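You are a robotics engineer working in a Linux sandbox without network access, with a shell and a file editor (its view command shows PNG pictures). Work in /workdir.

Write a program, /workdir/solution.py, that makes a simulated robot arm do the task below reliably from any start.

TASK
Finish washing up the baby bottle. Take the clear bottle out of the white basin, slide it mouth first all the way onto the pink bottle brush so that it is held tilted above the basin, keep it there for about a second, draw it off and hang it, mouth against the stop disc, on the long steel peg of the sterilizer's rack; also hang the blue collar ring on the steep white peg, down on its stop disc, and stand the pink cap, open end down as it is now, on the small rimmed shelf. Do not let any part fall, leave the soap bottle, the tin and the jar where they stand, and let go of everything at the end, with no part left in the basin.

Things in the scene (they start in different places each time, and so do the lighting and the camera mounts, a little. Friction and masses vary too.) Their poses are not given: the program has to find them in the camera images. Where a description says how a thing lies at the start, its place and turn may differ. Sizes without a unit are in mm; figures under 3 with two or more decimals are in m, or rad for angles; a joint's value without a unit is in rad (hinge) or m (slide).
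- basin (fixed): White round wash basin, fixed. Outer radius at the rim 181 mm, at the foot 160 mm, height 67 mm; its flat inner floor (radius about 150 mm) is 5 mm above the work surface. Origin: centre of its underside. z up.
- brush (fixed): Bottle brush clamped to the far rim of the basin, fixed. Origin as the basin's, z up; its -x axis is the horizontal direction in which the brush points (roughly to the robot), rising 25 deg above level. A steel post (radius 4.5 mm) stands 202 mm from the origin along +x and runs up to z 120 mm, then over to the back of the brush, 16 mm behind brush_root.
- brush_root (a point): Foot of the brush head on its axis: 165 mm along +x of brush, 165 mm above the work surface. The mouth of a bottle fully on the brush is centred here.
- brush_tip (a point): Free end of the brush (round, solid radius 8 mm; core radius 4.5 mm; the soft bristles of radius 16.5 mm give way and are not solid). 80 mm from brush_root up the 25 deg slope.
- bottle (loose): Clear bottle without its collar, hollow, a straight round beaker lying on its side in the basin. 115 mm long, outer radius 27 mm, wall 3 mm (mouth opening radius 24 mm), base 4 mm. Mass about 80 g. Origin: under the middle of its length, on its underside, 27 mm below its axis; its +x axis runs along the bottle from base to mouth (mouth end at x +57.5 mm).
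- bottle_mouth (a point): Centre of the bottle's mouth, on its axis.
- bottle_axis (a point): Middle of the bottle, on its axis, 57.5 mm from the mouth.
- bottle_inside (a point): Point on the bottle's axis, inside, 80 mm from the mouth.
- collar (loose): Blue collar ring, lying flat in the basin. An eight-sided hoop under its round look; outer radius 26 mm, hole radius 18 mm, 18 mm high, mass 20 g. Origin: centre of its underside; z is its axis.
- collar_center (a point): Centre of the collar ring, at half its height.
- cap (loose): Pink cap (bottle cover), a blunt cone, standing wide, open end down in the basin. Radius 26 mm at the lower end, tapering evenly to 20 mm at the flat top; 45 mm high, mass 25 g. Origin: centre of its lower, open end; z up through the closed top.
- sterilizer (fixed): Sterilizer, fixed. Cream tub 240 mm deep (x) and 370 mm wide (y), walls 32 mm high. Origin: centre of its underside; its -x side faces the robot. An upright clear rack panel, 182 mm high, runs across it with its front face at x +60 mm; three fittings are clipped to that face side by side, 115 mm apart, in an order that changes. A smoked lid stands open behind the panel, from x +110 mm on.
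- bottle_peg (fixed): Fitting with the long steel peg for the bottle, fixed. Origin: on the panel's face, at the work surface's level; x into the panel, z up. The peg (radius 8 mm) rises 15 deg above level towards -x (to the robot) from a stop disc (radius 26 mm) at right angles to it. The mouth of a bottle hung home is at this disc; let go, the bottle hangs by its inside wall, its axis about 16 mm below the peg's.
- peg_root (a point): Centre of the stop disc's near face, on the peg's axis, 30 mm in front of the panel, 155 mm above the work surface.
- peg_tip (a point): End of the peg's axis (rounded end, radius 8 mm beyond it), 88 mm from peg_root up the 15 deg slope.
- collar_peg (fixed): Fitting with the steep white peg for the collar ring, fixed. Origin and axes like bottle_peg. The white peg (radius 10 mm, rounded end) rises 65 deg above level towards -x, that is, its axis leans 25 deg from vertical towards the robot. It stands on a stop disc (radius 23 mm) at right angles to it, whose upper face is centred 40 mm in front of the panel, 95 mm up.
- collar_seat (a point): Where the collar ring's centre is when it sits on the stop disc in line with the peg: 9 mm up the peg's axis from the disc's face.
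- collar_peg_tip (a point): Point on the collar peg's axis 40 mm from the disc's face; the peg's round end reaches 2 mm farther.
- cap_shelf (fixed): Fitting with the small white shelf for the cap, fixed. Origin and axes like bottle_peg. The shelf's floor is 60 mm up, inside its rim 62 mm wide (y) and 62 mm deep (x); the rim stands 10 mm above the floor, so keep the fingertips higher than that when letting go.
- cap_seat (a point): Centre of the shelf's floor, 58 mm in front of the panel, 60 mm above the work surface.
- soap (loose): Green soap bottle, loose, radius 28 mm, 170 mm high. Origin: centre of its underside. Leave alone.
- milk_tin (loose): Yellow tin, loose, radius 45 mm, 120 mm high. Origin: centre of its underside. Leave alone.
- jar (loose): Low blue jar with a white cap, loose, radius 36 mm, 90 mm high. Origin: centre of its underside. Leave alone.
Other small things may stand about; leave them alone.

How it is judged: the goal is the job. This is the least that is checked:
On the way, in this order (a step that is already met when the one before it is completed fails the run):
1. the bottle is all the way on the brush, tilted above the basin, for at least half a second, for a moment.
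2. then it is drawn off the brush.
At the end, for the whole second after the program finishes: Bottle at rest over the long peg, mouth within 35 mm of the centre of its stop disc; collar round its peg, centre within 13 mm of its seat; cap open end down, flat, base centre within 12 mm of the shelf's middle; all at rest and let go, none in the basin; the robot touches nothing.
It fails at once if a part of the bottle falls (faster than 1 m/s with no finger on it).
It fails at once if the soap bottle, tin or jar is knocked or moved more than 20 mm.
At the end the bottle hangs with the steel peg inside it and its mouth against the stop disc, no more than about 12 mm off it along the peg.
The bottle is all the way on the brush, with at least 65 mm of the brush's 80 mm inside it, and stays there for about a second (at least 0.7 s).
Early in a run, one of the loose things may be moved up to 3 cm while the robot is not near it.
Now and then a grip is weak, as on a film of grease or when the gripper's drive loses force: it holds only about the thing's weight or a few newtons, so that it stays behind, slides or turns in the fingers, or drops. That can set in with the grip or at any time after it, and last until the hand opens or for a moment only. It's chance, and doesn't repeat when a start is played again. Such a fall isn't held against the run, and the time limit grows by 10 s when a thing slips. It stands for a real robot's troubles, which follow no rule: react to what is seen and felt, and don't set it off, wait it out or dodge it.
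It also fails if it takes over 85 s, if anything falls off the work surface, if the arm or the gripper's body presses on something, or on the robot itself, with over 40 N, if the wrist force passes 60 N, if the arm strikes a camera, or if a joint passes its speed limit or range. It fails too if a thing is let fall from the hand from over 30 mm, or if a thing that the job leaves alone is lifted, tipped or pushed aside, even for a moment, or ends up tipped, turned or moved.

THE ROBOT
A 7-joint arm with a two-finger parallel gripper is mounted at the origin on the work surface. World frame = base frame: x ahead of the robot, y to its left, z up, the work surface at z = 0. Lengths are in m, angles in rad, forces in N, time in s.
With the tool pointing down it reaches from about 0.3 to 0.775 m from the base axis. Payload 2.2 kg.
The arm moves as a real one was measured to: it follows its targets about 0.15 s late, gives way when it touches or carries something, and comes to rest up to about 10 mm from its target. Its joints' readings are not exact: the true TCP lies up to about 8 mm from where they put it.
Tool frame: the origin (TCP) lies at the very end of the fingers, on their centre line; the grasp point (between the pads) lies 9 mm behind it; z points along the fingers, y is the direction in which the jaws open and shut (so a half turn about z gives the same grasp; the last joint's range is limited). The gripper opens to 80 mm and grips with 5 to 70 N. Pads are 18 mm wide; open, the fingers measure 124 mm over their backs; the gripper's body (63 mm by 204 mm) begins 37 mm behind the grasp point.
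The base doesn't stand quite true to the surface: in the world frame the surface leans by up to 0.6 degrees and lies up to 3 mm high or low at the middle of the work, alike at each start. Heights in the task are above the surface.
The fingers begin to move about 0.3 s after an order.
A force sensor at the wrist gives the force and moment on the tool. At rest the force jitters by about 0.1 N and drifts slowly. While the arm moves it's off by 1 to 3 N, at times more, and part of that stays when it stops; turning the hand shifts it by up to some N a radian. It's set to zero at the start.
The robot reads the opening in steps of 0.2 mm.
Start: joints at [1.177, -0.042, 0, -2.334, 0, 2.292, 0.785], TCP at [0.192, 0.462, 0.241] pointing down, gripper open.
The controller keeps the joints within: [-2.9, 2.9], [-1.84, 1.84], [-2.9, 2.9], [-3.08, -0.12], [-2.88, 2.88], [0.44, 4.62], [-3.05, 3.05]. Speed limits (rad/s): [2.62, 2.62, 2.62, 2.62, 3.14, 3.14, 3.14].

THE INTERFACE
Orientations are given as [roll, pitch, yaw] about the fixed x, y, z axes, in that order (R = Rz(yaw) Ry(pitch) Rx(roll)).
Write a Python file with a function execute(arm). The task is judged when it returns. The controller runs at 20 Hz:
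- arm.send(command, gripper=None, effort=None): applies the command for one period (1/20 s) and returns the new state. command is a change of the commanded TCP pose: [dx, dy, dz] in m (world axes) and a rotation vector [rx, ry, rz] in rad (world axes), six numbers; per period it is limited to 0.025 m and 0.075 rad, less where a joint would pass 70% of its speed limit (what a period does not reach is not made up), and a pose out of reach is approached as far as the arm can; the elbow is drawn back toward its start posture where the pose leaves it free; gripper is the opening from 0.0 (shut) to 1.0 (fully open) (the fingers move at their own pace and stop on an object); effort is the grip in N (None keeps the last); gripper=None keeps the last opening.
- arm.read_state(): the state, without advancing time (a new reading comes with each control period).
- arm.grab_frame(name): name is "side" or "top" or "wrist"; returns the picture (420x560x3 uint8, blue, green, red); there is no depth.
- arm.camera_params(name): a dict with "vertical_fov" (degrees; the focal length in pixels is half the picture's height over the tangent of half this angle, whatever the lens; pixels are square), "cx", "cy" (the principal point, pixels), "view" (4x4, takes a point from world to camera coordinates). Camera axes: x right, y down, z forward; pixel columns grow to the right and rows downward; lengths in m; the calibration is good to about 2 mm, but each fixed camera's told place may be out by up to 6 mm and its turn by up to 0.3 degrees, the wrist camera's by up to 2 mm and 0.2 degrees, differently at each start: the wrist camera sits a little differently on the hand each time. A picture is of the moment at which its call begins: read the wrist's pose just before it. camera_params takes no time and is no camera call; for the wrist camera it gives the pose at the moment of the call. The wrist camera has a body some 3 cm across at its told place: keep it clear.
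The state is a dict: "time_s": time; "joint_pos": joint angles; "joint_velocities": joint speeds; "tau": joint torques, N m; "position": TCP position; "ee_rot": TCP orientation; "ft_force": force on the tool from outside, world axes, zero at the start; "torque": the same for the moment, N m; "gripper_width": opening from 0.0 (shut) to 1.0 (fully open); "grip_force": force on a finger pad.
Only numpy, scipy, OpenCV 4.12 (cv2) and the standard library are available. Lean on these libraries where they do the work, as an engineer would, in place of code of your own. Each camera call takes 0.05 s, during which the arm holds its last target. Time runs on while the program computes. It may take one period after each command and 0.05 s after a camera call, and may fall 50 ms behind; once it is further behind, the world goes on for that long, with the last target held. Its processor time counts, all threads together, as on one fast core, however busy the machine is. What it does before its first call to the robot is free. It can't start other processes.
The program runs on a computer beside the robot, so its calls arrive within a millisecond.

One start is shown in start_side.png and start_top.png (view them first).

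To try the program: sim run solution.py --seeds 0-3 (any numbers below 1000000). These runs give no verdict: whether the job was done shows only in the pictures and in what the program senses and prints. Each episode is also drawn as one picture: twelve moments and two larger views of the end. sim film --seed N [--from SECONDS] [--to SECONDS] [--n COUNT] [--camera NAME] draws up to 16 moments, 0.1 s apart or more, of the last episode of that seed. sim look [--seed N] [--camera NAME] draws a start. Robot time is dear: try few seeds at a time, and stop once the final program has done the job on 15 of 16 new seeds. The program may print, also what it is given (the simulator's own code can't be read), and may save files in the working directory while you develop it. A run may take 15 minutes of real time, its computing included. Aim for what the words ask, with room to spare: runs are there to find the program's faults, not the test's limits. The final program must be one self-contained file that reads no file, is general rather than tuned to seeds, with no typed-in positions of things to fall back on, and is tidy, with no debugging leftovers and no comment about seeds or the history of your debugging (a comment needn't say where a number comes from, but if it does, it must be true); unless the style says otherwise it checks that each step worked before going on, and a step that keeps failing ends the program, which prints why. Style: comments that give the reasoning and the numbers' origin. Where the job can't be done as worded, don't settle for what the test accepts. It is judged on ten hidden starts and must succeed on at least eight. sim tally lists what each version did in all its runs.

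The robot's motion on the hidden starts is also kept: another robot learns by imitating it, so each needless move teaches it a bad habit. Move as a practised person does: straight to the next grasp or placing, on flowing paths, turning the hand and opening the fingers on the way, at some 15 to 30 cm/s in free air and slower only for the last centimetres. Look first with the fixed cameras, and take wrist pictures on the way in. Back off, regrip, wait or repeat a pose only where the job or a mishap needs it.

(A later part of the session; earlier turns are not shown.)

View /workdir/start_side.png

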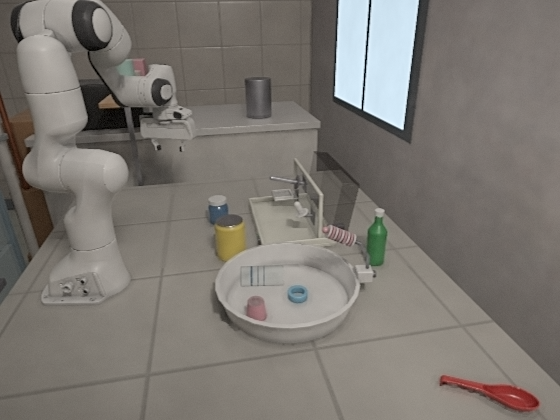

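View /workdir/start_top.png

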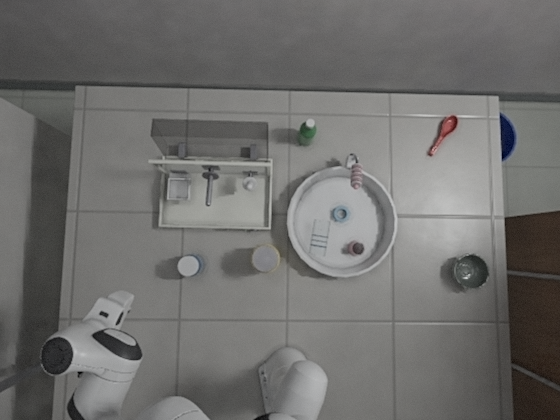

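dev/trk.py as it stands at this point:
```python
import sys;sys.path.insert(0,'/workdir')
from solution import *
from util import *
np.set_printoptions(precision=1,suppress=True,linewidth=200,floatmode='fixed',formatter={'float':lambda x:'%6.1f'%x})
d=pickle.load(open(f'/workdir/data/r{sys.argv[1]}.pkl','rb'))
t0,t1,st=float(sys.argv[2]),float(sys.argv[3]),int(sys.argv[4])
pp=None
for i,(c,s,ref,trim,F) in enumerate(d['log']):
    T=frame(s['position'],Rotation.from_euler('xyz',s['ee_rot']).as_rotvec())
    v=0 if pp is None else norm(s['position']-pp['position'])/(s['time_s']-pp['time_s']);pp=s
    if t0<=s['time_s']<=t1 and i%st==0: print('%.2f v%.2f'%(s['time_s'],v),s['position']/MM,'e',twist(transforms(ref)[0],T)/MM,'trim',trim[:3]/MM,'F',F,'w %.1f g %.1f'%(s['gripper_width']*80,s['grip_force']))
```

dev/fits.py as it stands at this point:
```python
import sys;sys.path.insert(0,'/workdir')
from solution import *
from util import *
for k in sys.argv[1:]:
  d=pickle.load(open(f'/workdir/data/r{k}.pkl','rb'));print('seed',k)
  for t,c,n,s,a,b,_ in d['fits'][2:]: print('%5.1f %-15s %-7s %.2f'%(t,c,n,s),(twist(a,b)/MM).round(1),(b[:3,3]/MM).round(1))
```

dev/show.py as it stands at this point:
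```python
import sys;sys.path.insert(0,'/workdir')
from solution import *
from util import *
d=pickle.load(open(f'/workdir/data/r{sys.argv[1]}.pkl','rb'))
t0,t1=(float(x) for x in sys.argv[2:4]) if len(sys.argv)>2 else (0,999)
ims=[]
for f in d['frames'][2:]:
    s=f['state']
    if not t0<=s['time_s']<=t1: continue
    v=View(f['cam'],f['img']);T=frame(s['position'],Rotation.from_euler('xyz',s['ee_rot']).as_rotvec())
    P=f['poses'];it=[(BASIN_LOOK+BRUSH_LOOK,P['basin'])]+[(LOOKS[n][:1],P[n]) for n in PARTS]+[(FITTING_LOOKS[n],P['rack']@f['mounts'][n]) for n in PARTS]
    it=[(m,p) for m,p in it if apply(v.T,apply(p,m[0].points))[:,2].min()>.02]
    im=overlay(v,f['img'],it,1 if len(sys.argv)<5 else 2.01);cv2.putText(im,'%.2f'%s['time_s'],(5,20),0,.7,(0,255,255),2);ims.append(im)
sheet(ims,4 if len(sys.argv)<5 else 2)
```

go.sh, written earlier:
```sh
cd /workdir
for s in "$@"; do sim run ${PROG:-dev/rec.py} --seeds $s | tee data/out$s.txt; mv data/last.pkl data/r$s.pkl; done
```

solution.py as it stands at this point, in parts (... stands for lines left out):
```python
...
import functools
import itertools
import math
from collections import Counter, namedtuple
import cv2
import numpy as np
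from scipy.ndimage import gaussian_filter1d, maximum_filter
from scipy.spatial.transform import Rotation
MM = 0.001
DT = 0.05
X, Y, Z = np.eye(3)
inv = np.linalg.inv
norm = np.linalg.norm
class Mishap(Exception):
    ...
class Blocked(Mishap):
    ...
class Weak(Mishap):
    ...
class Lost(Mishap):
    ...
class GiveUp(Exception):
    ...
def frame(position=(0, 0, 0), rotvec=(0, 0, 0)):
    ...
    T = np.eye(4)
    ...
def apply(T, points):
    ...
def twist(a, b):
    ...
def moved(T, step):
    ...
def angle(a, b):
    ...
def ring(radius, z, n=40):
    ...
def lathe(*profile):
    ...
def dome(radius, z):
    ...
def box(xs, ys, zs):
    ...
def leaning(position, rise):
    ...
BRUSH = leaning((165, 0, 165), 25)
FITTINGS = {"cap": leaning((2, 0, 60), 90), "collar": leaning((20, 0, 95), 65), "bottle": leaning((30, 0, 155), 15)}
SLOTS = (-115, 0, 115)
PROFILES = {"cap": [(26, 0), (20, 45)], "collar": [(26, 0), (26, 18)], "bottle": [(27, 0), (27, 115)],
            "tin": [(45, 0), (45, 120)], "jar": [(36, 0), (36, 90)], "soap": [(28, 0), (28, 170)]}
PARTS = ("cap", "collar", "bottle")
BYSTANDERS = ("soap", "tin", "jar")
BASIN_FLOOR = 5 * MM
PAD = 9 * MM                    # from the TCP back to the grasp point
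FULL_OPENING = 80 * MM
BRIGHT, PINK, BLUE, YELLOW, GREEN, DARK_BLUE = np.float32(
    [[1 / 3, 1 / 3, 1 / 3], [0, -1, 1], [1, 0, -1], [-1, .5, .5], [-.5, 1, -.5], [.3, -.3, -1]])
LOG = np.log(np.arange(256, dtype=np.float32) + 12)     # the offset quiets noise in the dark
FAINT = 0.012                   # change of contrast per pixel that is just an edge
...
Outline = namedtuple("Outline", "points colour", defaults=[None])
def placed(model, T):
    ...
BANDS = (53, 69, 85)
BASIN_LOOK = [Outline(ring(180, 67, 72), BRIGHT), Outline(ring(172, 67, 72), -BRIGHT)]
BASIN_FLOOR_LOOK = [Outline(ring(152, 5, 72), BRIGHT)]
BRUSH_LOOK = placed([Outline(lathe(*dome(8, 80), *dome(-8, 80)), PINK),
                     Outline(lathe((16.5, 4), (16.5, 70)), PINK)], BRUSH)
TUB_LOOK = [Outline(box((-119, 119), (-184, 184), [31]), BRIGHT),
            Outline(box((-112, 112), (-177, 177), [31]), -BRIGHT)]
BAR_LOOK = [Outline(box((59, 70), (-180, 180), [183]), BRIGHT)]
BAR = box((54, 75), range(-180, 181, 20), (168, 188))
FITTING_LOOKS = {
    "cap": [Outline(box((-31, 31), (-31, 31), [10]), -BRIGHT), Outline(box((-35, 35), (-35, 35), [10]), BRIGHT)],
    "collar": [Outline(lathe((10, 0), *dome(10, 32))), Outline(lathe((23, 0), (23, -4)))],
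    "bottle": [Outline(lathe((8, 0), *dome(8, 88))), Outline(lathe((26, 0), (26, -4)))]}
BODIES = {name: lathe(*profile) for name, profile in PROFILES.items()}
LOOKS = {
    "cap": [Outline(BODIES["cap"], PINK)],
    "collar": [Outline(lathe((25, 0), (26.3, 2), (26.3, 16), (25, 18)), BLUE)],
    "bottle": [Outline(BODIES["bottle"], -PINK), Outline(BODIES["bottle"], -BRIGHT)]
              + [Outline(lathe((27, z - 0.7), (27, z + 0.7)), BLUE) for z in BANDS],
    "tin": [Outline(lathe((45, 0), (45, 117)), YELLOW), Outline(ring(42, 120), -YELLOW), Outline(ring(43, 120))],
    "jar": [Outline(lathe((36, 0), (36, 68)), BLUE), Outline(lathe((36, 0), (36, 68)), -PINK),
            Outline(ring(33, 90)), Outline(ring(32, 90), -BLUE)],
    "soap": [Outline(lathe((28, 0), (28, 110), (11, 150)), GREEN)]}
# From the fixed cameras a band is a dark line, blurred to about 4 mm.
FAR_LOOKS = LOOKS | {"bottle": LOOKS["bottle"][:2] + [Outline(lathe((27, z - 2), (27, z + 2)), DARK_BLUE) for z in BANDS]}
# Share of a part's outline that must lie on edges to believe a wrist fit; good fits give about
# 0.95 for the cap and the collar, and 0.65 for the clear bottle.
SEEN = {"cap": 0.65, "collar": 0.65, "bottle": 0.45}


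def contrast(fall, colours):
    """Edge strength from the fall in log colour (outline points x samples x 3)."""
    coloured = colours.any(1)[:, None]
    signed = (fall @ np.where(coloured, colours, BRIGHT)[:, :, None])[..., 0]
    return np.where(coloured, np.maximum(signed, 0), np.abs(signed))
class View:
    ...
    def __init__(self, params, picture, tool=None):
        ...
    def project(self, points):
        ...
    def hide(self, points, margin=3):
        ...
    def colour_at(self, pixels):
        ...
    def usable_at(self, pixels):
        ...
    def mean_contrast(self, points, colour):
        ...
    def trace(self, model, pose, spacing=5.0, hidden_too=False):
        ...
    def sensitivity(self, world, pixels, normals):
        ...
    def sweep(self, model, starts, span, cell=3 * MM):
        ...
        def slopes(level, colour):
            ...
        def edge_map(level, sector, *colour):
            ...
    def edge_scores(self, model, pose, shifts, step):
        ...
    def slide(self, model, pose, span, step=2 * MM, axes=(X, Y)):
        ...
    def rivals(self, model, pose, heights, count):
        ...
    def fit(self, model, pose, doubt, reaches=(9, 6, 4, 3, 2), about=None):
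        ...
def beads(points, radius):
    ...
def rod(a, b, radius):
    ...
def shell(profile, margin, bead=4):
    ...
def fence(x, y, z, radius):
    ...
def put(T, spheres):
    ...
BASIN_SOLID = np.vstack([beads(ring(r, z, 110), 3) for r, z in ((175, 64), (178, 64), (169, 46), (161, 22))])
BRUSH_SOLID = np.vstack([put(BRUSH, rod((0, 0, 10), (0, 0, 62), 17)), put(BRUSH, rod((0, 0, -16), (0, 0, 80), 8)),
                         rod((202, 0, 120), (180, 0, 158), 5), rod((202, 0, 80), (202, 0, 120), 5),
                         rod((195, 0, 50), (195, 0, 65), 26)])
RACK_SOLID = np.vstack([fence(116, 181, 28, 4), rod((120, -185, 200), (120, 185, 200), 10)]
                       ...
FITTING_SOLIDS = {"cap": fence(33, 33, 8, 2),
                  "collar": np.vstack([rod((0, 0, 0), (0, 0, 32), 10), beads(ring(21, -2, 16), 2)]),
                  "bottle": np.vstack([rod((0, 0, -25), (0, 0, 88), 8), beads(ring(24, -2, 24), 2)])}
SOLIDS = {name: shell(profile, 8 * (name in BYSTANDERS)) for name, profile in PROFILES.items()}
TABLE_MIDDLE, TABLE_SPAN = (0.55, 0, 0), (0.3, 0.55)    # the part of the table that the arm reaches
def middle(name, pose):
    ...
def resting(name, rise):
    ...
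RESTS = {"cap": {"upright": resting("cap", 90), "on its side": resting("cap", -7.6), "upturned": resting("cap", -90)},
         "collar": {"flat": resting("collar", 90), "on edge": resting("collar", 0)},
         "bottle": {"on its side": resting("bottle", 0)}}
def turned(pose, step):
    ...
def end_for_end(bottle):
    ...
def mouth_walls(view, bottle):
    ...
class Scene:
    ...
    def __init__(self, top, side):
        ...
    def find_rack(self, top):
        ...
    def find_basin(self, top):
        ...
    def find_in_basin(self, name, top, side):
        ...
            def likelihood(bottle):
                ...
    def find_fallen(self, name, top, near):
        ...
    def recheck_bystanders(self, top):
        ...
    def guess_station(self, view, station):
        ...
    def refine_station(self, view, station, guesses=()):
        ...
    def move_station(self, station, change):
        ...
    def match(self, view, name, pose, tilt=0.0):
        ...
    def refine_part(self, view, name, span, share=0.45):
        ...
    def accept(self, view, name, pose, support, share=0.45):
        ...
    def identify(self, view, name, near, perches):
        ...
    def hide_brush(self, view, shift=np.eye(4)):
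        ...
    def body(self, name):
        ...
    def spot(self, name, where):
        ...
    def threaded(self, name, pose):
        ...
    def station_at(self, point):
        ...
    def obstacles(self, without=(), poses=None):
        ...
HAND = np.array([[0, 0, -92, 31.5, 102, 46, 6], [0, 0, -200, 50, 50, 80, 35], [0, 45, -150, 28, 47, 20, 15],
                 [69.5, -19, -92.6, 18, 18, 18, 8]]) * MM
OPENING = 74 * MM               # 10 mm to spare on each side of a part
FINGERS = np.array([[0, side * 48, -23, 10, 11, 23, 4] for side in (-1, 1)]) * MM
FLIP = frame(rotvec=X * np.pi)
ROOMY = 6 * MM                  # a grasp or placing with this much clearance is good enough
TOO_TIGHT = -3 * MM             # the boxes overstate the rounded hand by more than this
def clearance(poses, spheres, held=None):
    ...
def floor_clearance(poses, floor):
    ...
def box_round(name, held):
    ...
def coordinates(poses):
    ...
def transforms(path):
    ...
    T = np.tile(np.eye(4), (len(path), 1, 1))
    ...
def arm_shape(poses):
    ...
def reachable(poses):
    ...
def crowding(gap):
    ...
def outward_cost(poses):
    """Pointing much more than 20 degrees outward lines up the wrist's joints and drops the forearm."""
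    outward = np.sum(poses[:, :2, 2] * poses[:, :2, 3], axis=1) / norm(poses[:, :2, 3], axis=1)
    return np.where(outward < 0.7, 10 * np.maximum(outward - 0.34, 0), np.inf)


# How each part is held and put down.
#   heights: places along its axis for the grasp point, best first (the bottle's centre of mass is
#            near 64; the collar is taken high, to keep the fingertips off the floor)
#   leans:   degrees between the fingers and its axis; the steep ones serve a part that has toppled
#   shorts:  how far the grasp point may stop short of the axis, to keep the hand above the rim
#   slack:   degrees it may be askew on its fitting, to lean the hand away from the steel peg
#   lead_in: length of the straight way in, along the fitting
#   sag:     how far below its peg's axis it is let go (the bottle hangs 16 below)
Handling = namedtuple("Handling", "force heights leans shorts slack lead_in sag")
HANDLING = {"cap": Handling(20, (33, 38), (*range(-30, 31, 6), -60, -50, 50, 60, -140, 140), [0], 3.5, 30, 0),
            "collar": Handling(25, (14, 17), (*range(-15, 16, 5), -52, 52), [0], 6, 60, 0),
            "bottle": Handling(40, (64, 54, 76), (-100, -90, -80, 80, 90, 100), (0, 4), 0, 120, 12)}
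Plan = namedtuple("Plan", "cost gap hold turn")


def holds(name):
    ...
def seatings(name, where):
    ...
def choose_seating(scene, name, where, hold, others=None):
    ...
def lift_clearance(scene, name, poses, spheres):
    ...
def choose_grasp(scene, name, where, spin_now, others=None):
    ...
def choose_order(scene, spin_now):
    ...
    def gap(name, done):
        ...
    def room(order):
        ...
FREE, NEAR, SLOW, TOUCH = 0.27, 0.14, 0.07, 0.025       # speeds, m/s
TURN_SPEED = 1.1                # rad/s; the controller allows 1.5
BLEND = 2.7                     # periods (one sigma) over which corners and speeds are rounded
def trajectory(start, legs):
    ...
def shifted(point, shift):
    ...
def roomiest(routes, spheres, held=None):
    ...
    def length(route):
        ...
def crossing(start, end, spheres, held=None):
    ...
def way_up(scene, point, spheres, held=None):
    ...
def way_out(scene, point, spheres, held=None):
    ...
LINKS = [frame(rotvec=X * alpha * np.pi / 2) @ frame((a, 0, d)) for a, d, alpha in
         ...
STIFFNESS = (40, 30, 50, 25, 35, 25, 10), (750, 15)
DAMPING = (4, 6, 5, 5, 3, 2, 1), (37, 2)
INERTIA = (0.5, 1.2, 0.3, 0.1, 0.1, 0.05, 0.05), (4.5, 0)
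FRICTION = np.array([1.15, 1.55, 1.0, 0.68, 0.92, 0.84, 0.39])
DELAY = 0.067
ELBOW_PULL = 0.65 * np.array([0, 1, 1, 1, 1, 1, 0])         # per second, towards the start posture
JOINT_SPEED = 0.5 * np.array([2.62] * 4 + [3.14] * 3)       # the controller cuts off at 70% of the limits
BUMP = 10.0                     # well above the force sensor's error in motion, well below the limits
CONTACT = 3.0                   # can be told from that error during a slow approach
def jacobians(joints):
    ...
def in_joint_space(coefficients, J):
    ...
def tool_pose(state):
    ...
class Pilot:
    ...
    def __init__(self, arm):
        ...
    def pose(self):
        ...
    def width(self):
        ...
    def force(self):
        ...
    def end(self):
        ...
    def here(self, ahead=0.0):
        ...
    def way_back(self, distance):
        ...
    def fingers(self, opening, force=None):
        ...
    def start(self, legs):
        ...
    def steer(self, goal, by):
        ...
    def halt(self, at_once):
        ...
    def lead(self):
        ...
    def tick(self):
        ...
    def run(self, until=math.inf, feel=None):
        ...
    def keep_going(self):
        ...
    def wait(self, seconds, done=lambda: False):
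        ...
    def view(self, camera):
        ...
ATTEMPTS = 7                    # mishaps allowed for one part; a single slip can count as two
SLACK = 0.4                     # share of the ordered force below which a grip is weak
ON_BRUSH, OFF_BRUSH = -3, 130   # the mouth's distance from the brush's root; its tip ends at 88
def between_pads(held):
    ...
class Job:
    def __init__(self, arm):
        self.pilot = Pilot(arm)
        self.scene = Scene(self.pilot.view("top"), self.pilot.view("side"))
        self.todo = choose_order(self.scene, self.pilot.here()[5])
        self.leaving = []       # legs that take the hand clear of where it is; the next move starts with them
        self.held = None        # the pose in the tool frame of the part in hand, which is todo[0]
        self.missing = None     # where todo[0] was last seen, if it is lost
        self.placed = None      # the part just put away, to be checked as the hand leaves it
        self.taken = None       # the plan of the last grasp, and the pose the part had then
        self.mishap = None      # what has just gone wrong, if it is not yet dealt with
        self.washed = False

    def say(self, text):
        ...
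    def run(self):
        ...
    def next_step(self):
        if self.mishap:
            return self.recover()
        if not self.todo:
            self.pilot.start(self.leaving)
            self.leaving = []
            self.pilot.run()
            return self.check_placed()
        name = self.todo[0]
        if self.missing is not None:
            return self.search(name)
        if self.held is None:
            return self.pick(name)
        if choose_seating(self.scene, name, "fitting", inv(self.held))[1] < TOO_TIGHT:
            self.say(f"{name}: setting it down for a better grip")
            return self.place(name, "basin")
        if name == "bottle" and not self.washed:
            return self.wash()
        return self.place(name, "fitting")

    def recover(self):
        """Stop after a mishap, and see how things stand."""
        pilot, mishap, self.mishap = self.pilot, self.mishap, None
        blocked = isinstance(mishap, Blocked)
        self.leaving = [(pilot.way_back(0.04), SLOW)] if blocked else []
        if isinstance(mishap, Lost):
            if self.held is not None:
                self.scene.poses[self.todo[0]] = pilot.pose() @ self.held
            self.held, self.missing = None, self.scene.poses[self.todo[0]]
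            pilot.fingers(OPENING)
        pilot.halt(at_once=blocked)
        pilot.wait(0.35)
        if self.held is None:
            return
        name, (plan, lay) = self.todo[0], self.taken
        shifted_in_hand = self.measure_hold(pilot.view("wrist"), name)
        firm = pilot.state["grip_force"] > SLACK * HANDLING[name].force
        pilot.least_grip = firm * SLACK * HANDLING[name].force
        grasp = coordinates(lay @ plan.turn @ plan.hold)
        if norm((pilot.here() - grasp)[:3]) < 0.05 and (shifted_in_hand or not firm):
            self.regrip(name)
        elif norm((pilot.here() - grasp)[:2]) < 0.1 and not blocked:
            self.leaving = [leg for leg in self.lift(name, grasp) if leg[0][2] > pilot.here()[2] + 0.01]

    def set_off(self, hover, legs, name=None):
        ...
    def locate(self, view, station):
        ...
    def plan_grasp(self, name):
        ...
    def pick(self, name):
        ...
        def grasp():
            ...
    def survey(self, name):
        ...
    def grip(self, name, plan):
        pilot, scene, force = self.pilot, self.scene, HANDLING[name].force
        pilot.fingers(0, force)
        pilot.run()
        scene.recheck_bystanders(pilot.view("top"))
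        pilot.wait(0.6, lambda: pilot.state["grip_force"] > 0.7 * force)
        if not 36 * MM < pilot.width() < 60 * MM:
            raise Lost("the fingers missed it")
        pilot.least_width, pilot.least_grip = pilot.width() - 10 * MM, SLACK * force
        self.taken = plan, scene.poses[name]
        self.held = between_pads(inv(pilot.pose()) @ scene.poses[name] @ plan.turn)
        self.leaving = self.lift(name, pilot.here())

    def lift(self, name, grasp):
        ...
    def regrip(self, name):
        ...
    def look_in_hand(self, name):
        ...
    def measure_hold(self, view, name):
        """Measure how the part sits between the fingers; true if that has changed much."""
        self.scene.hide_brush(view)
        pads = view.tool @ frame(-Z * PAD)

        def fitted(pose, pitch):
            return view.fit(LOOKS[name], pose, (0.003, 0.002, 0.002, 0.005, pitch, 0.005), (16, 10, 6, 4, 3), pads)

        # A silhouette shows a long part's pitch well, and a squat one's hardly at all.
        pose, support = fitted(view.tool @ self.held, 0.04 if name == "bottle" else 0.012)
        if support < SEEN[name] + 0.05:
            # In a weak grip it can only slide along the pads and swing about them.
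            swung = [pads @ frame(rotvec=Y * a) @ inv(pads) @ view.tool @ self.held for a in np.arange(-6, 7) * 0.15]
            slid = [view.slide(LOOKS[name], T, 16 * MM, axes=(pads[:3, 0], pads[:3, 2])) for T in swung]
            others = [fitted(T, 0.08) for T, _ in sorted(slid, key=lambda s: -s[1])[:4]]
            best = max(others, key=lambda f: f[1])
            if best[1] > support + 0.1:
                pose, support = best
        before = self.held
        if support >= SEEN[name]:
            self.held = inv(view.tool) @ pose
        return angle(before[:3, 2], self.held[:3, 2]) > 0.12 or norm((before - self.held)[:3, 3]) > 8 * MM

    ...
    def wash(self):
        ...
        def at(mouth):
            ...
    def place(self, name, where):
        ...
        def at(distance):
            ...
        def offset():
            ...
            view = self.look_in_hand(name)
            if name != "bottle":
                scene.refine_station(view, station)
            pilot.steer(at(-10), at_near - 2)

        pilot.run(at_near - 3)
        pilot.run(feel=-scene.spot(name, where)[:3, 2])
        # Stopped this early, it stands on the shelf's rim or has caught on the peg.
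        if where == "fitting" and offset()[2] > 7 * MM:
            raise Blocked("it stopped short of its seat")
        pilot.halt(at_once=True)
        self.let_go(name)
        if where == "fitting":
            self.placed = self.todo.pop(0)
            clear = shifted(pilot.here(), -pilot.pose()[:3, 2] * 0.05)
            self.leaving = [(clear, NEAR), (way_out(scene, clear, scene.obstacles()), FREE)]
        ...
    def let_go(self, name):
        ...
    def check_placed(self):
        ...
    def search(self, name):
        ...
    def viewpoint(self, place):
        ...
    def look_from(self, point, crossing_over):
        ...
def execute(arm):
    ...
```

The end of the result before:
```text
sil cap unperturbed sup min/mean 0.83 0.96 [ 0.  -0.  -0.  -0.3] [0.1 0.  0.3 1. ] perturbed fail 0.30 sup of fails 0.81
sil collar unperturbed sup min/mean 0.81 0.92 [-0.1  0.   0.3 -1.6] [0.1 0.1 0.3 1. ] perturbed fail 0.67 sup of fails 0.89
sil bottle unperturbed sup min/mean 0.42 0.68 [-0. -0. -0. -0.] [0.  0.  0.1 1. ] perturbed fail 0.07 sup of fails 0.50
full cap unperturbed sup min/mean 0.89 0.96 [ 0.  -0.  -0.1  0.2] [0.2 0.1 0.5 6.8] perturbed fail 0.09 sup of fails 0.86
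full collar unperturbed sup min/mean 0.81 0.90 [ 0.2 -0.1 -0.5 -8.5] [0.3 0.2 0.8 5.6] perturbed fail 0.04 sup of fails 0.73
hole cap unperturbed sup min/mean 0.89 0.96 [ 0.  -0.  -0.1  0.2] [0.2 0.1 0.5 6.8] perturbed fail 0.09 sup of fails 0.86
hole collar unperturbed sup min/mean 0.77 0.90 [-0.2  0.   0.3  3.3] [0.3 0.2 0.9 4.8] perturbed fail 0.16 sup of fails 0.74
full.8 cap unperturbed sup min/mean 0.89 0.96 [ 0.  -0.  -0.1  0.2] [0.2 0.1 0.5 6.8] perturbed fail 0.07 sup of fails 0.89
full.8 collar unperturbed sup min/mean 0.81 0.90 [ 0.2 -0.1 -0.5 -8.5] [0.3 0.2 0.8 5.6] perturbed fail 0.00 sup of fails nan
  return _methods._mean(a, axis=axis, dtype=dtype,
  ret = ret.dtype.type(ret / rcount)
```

```bash
cd /workdir && python3 - <<'E'
s=open('solution.py').read()
def rep(a,b,n=1):
    global s
    assert s.count(a)==n,(s.count(a),a)
    s=s.replace(a,b)
rep('''# Share of a part's outline that must lie on edges to believe a wrist fit; good fits give about
# 0.95 for the cap and the collar, and 0.65 for the clear bottle.
SEEN = {"cap": 0.65, "collar": 0.65, "bottle": 0.45}
''','''# A squat part's silhouette hardly shows how it is pitched in the fingers; the edges of its top do.
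HELD_LOOKS = LOOKS | {"cap": LOOKS["cap"] + [Outline(ring(20, 45))],
                      "collar": LOOKS["collar"] + [Outline(ring(18, 18)), Outline(ring(25.5, 18))]}
# Share of a part's outline that must lie on edges to believe a wrist fit, and to look no further.
# Good fits give about 0.9 for the cap and the collar, and 0.65 for the clear bottle.
SEEN = {"cap": 0.65, "collar": 0.65, "bottle": 0.45}
SURE = {"cap": 0.85, "collar": 0.8, "bottle": 0.5}
''')
a=s.index('        self.scene.hide_brush(view)\n        pads');b=s.index('        before = self.held\n')
s=s[:a]+'''        self.scene.hide_brush(view)
        look, pads = HELD_LOOKS[name], view.tool @ frame(-Z * PAD)

        def fitted(start, pitch):
            return view.fit(look, start, (0.003, 0.002, 0.002, 0.005, pitch, 0.005), (16, 10, 6, 4, 3), pads)

        pose, support = fitted(view.tool @ self.held, 0.04 if name == "bottle" else 0.012)
        if support < SURE[name]:
            # In a weak grip it can only slide along the pads and swing about them.
            swung = [pads @ frame(rotvec=Y * a) @ inv(pads) @ view.tool @ self.held for a in np.arange(-6, 7) * 0.15]
            slid = [view.slide(look, T, 16 * MM, axes=(pads[:3, 0], pads[:3, 2])) for T in swung]
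            best = max((fitted(T, 0.08) for T, _ in sorted(slid, key=lambda s: -s[1])[:4]),
                       key=lambda fit: fit[1] - 0.1 * angle(fit[0][:3, 2], pose[:3, 2]))
            if best[1] > support + 0.1:
                pose, support = best
'''+s[b:]
rep('''        self.mishap = None  ''','''        self.blocks = 0         # how often the way has been blocked since then
        self.mishap = None  ''')
rep('''        self.taken = plan, scene.poses[name]
''','''        self.taken, self.blocks = (plan, scene.poses[name]), 0
''')
rep('''        self.leaving = [(pilot.way_back(0.04), SLOW)] if blocked else []
''','''        self.leaving = [(pilot.way_back(0.04), SLOW)] if blocked else []
        self.blocks += blocked
''')
rep('''        if choose_seating(self.scene, name, "fitting", inv(self.held))[1] < TOO_TIGHT:
''','''        if self.blocks == 2 or choose_seating(self.scene, name, "fitting", inv(self.held))[1] < TOO_TIGHT:
''')
rep('''        # Stopped this early, it stands on the shelf's rim or has caught on the peg.
        if where == "fitting" and offset()[2] > 7 * MM:
''','''        if where == "fitting" and offset()[2] > how.early * MM:
''')
rep('''#   sag:     how far''','''#   early:   if it touches down earlier than this, it has caught on the shelf's rim or on the peg
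#   sag:     how far''')
rep("slack lead_in sag","slack lead_in early sag")
rep("[0], 3.5, 30, 0)","[0], 3.5, 30, 7, 0)");rep("[0], 6, 60, 0)","[0], 6, 60, 20, 0)");rep("(0, 4), 0, 120, 12)","(0, 4), 0, 120, 8, 11)")
open('solution.py','w').write(s)
E
printf 'collar 3.0 drop\nbottle 2.9 drop\n' > dev/inject.txt; bash dev/go.sh 12
```

```text
seed 12: ran (49.17 s, 1.02 s of it while the program computed)
  peaks (forces smoothed over 0.04 s; joint_speed as a share of its limit): {'wrist_N': 16.43, 'joint_speed': 0.55}
  printed:
          touch cap [-0.6 -0.5 -0.6] [-0.5 -0.3  3.1]
     11.7 s  cap: in place
          INJECT drop at 18.2 [0.5   0.041 0.133]
     18.5 s  collar: the grip has gone slack
          touch collar [-0.9  0.5 -0.6] [-5.1  0.9  6.8]
     21.2 s  collar: in place
          INJECT drop at 29.0 [ 0.542 -0.34   0.186]
     29.4 s  bottle: the grip has gone slack
     30.5 s  bottle: it ran into something
     30.5 s  bottle: it slipped out of the fingers
     30.9 s  bottle: it ran into something
     32.4 s  bottle: found
     36.9 s  bottle: the grip has gone slack
          touch bottle [   5.7 -636.4  -90.9] [ 0.2 -0.2  0.2]
     41.1 s  bottle: washed, 83 mm onto the brush
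          touch bottle [-12.1  -0.4  -1.7] [-3.3 -0.5  1.2]
     47.8 s  bottle: in place
     47.8 s  all done
seed 12 drawn, picture: /workdir/pics/film_44_12.png
1 run
```

```bash
cd /workdir/dev; python3 trk.py 12 29.2 33 2 | cut -c1-36,118-;python3 trk.py 12 36.4 39 2 | cut -c1-36,118-; python3 fits.py 12 | awk '$1>29 && $1<38' | grep -v station; python3 show.py 12 29 39; cd ..; sim film --seed 12 --from 29 --to 38 --n 12
```

View /workdir/pics/t.png

```text
29.23 v0.01 [ 542.6 -340.4  185.4] e1   -0.1   -0.2] w 53.3 g 40.0
29.33 v0.00 [ 543.0 -340.6  185.3] e1   -0.0    0.0] w 53.3 g 40.0
29.43 v0.00 [ 543.2 -340.7  185.5] e2    0.2    0.8] w 56.5 g 0.0
29.53 v0.00 [ 543.4 -340.9  185.8] e4   -0.0    0.9] w 57.2 g 0.0
29.63 v0.00 [ 543.3 -341.0  185.8] e3    0.2    0.7] w 57.2 g 0.0
29.73 v0.00 [ 543.3 -341.0  185.8] e1    0.0    0.8] w 51.1 g 0.1
29.88 v0.00 [ 543.3 -341.0  185.8] e3    0.2   -0.2] w 46.8 g 32.1
29.98 v0.00 [ 543.3 -341.1  185.8] e2    0.0   -0.1] w 46.8 g 32.1
30.08 v0.00 [ 543.2 -341.1  185.8] e0    0.3   -0.1] w 46.8 g 32.1
30.18 v0.00 [ 543.2 -341.2  185.8] e0    0.2    0.1] w 46.8 g 32.1
30.28 v0.00 [ 543.2 -341.2  185.8] e1    0.1   -0.1] w 46.8 g 32.1
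30.38 v0.00 [ 543.2 -341.1  185.7] e1    0.1    0.1] w 46.8 g 32.2
30.48 v0.00 [ 543.3 -341.2  185.8] e1   -0.1    0.3] w 45.5 g 47.3
30.58 v0.09 [ 549.3 -342.0  195.6] e3   -2.8   12.7] w 27.7 g 0.6
30.68 v0.03 [ 549.6 -343.1  197.9] e8   -2.4   15.9] w 8.0 g 8.6
30.78 v0.00 [ 550.2 -342.6  198.6] e2   -0.8   15.1] w 3.7 g 7.5
30.88 v0.01 [ 549.3 -342.6  197.7] e9   -0.6   12.9] w 10.8 g 6.6
30.98 v0.03 [ 547.7 -344.0  197.0] e1   -4.0   14.1] w 19.3 g 6.3
31.08 v0.03 [ 545.4 -344.6  196.2] e1   -2.7    5.0] w 29.0 g 0.3
31.18 v0.03 [ 543.5 -342.4  194.4] e2   -0.1    1.2] w 39.0 g 0.0
31.28 v0.01 [ 543.7 -340.9  193.5] e4    0.3    0.5] w 48.7 g 0.0
31.38 v0.01 [ 544.3 -340.8  194.1] e3    0.1    1.0] w 58.7 g 0.0
31.48 v0.04 [ 544.7 -341.0  196.9] e1   -0.2    0.8] w 68.7 g 0.0
31.58 v0.07 [ 546.4 -341.8  202.5] e6    0.2    0.4] w 73.4 g 0.0
31.68 v0.08 [ 551.4 -344.5  208.1] e2    0.3    1.1] w 73.9 g 0.0
31.78 v0.10 [ 557.3 -347.6  214.4] e8   -0.2    0.2] w 74.1 g 0.0
31.88 v0.12 [ 562.6 -350.3  223.8] e7   -0.5   -0.2] w 74.1 g 0.0
31.98 v0.12 [ 566.6 -352.5  235.3] e1   -1.0    0.2] w 74.1 g 0.0
32.08 v0.09 [ 568.8 -354.1  244.9] e5   -0.0    0.9] w 74.1 g 0.0
32.18 v0.04 [ 569.5 -355.1  249.8] e8   -0.0    0.6] w 74.1 g 0.0
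32.28 v0.01 [ 569.8 -355.7  250.6] e2   -0.3    0.8] w 74.1 g 0.0
32.38 v0.01 [ 570.1 -355.9  249.5] e1   -0.3   -0.1] w 74.1 g 0.0
32.92 v0.00 [ 570.0 -355.9  249.2] e2    0.3    0.1] w 74.1 g 0.0
36.42 v0.00 [ 551.3 -342.6  164.8] e1    0.2   -0.1] w 74.1 g 0.0
36.52 v0.00 [ 551.2 -342.7  164.8] e0    0.1    0.4] w 71.9 g 0.0
36.67 v0.00 [ 551.2 -342.7  164.8] e1    0.1    0.1] w 58.3 g 0.0
36.77 v0.00 [ 551.2 -342.8  164.8] e2   -0.5    0.2] w 52.4 g 39.7
36.87 v0.00 [ 551.2 -342.8  164.8] e0   -0.0   -0.2] w 52.4 g 39.7
36.97 v0.00 [ 551.4 -342.7  164.8] e5    0.4    1.0] w 52.2 g 4.4
37.07 v0.00 [ 551.4 -342.7  164.8] e1    0.2    0.1] w 52.2 g 3.8
37.17 v0.00 [ 551.4 -342.7  164.9] e0    0.4   -0.2] w 52.2 g 3.8
37.27 v0.01 [ 551.5 -342.8  165.4] e2    0.3   -0.3] w 52.2 g 3.8
37.42 v0.01 [ 551.8 -343.0  166.8] e2    0.0   -0.1] w 52.2 g 3.8
37.52 v0.00 [ 551.8 -343.0  167.0] e0    0.1    0.1] w 52.2 g 3.8
37.62 v0.00 [ 551.8 -343.0  167.0] e3    0.1    0.3] w 52.2 g 3.8
37.72 v0.00 [ 551.8 -343.0  166.9] e2   -0.0    0.6] w 52.2 g 3.8
37.82 v0.00 [ 551.7 -343.0  166.9] e2   -0.0    0.6] w 52.2 g 3.8
37.92 v0.00 [ 551.6 -342.9  166.7] e1   -0.2    0.5] w 52.2 g 3.8
38.02 v0.00 [ 551.4 -342.8  166.4] e3   -0.0    0.5] w 52.2 g 3.8
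38.12 v0.00 [ 551.2 -342.7  166.2] e2   -0.2    0.2] w 52.2 g 3.8
38.22 v0.00 [ 551.2 -342.6  166.2] e2   -0.1    0.2] w 52.2 g 3.8
38.32 v0.00 [ 551.2 -342.6  166.2] e1   -0.1   -0.0] w 52.2 g 3.8
38.42 v0.00 [ 551.2 -342.6  166.2] e0    0.2    0.1] w 54.4 g 0.0
38.57 v0.00 [ 551.2 -342.7  166.2] e0   -0.3    0.2] w 67.8 g 0.0
38.67 v0.00 [ 551.2 -342.7  166.2] e1   -0.0    0.0] w 73.2 g 0.0
38.77 v0.00 [ 551.2 -342.4  166.1] e1   -0.2    0.0] w 73.9 g 0.0
38.87 v0.01 [ 551.2 -341.7  165.6] e1   -0.3    0.0] w 74.1 g 0.0
38.97 v0.01 [ 551.1 -340.8  165.1] e3   -0.5    0.2] w 74.1 g 0.0
 29.8 measure_hold    bottle  0.26 [-0.1 -0.   0.7 -1.1 -3.4  1.7] [ 596.5 -370.4  167.2]
 29.8 <genexpr>       bottle  0.24 [ -0.1  -1.    0.6 -22.2 -37.8   0.6] [ 595.9 -370.4  220.2]
 29.8 <genexpr>       bottle  0.29 [-1.4  0.7 -3.7  6.1 12.1 -6. ] [ 608.6 -377.4  169.4]
 29.8 <genexpr>       bottle  0.31 [ -1.8   1.1   0.  -26.8 -43.8  -4.9] [ 608.7 -377.4  164.8]
 29.8 <genexpr>       bottle  0.25 [-1.8  0.9 -0.8  7.8 12.2  1.1] [ 597.1 -370.8  166.6]
 32.6 identify        bottle  0.26 [-2.9  1.4  0.7  0.   0.  12.3] [ 593.5 -394.8   35.3]
 32.6 identify        bottle  0.34 [ -0.9  -3.1 -13.   83.  252.7 -49.9] [ 595.5 -399.3   21.7]
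 32.6 identify        bottle  0.24 [-2.  -1.1  0.7  0.   0.  10.7] [ 481.3 -346.5   35.3]
 32.6 identify        bottle  0.35 [  6.4  -1.8  17.4  41.  277.9 -21.3] [ 489.7 -347.3   52. ]
 32.6 identify        bottle  0.13 [  5.3  -4.6  -1.7   0.   -0.  -74.4] [ 571.6 -371.6   33. ]
 32.6 identify        bottle  0.15 [   1.3   -3.6   12.5  148.2 -184.5  -53.7] [ 567.7 -370.6   47.2]
 32.6 identify        bottle  0.13 [  0.9   2.8  -0.6   0.   -0.  -85.8] [ 474.2 -431.9   34. ]
 32.6 identify        bottle  0.16 [   0.     3.3  -12.1  117.2 -168.   -59.1] [ 473.3 -431.4   22.6]
 32.6 identify        bottle  0.22 [-4.  -1.6  1.7  0.   0.  76.6] [ 477.3 -288.6   36.3]
 32.6 identify        bottle  0.26 [ -2.7  -2.5   7.6  98.1 102.9  80.5] [ 478.6 -289.5   42.2]
 32.6 identify        bottle  0.19 [ 0.5  6.6  0.  -0.   0.  78.2] [ 606.9 -368.1   34.7]
 32.6 identify        bottle  0.23 [  8.7   6.6 -17.  218.5 216.3 126.9] [ 615.1 -368.    17.7]
 32.6 identify        bottle  0.14 [ -3.2   1.1  -0.1  -0.    0.  -47.6] [ 468.1 -419.2   34.6]
 32.6 identify        bottle  0.15 [  -2.4    3.   -11.4   82.  -170.1  -73.6] [ 468.9 -417.2   23.2]
 32.6 identify        bottle  0.14 [ -0.8  -4.4  -0.2  -0.    0.  -50.4] [ 575.5 -377.8   34.5]
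 32.6 identify        bottle  0.13 [  -0.1   -6.5   12.8  112.1 -214.2  -83.2] [ 576.2 -379.9   47.5]
 32.6 identify        bottle  0.62 [ 0.3  1.  -1.5  0.   0.   4.7] [ 603.9 -372.8  143.2]
 32.7 identify        bottle  0.61 [ -0.6   1.2  -2.9 -36.6  44.6  27.9] [ 602.9 -372.5  141.8]
 32.7 identify        bottle  0.42 [ 0.5  0.8 -2.   0.   0.   5.7] [ 597.8 -369.3  146.1]
 32.7 identify        bottle  0.40 [ 0.1  0.9 -2.7 -7.7 35.3 13.4] [ 597.4 -369.2  145.4]
 32.7 identify        bottle  0.44 [-0.   1.1 -1.7  0.   0.   5.8] [ 591.  -365.5  149.8]
 32.7 identify        bottle  0.44 [ -0.4   1.1  -2.5 -10.   34.5  13.8] [ 590.6 -365.4  149. ]
 32.7 identify        bottle  0.36 [ 1.4  0.2 -2.2  0.   0.   5.2] [ 586.1 -362.7  152.6]
 32.7 identify        bottle  0.37 [ 1.4  0.3 -3.3 12.2  1.1  1.6] [ 586.1 -362.6  151.6]
 32.7 identify        bottle  0.37 [ 0.3  0.8 -1.3  0.   0.   4.5] [ 578.7 -358.4  156.9]
 32.7 identify        bottle  0.35 [-1.3  1.6 -1.4  5.9 20.7  4.3] [ 577.1 -357.6  156.8]
 32.7 identify        bottle  0.31 [ 1.4  0.2 -1.9  0.   0.   5.4] [ 573.5 -355.4  159.7]
 32.7 identify        bottle  0.31 [ 1.6  0.2 -1.7 -8.2 -1.2  9.1] [ 573.7 -355.5  159.9]
 32.7 identify        bottle  0.29 [-3.1  2.8  0.8  0.   0.   7.5] [ 562.8 -349.2  165.8]
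 32.7 identify        bottle  0.13 [  -5.1    3.2    3.3  -77.  -101.4  -66. ] [ 560.8 -348.8  168.3]
 32.7 identify        bottle  0.28 [ 3.3 -0.8 -2.4  0.   0.   7.3] [ 562.9 -349.3  165.9]
 32.7 identify        bottle  0.29 [ 3.1 -0.9 -3.2 -7.2 42.  14.5] [ 562.7 -349.3  165.2]
 32.8 identify        bottle  0.25 [ 3.2 -0.8 -2.4  0.   0.   7.6] [ 556.5 -345.6  169.4]
 32.8 identify        bottle  0.07 [   3.2    4.3    5.2  -74.6 -131.3   -9.9] [ 556.5 -340.5  176.9]
 32.8 identify        bottle  0.22 [ 3.5 -1.  -2.2  0.   0.   6.2] [ 550.5 -342.2  172.9]
 32.8 identify        bottle  0.25 [ 2.7 -1.  -4.2 31.2 69.1 -3.8] [ 549.7 -342.1  170.9]
 32.8 identify        bottle  0.19 [-2.4  2.2  1.1  0.  -0.   2.5] [ 538.4 -335.3  179.6]
 32.8 identify        bottle  0.19 [  -1.4    2.2    4.   -69.7 -141.8   22.5] [ 539.4 -335.3  182.5]
 32.8 identify        bottle  0.27 [-3.5  0.   1.3  0.   0.  10.2] [ 466.8 -340.1   35.9]
 32.8 identify        bottle  0.31 [ -0.8  -0.2   7.2  -7.3 106.5  -0.4] [ 469.5 -340.3   41.8]
 32.8 identify        bottle  0.25 [ -3.1  -2.9   2.4   0.    0.  -49.2] [ 606.3 -404.5   37. ]
 32.8 identify        bottle  0.33 [  0.4  -5.2 -12.7  66.6 224.7 -53.1] [ 609.8 -406.8   21.9]
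 32.8 identify        bottle  0.09 [ 6.1  3.6  1.1 -0.   0.  -1.8] [ 460.8 -444.5   35.7]
 32.8 identify        bottle  0.10 [  5.6   4.9   4.5 -46.7  42.  -23.9] [ 460.3 -443.2   39.1]
 34.9 refine_part     bottle  0.67 [-0.  -0.8  0.1  0.   0.  -0.7] [ 603.8 -373.7  143.3]
 35.4 refine_part     bottle  0.62 [-0.4  1.2 -0.1  0.   0.   3.9] [ 603.5 -372.4  143.2]
 37.3 measure_hold    bottle  0.55 [-0.7  2.  -1.4  2.6  4.9 -0.6] [ 602.9 -370.8  142.5]
picture: /workdir/pics/part_1_12.png
```

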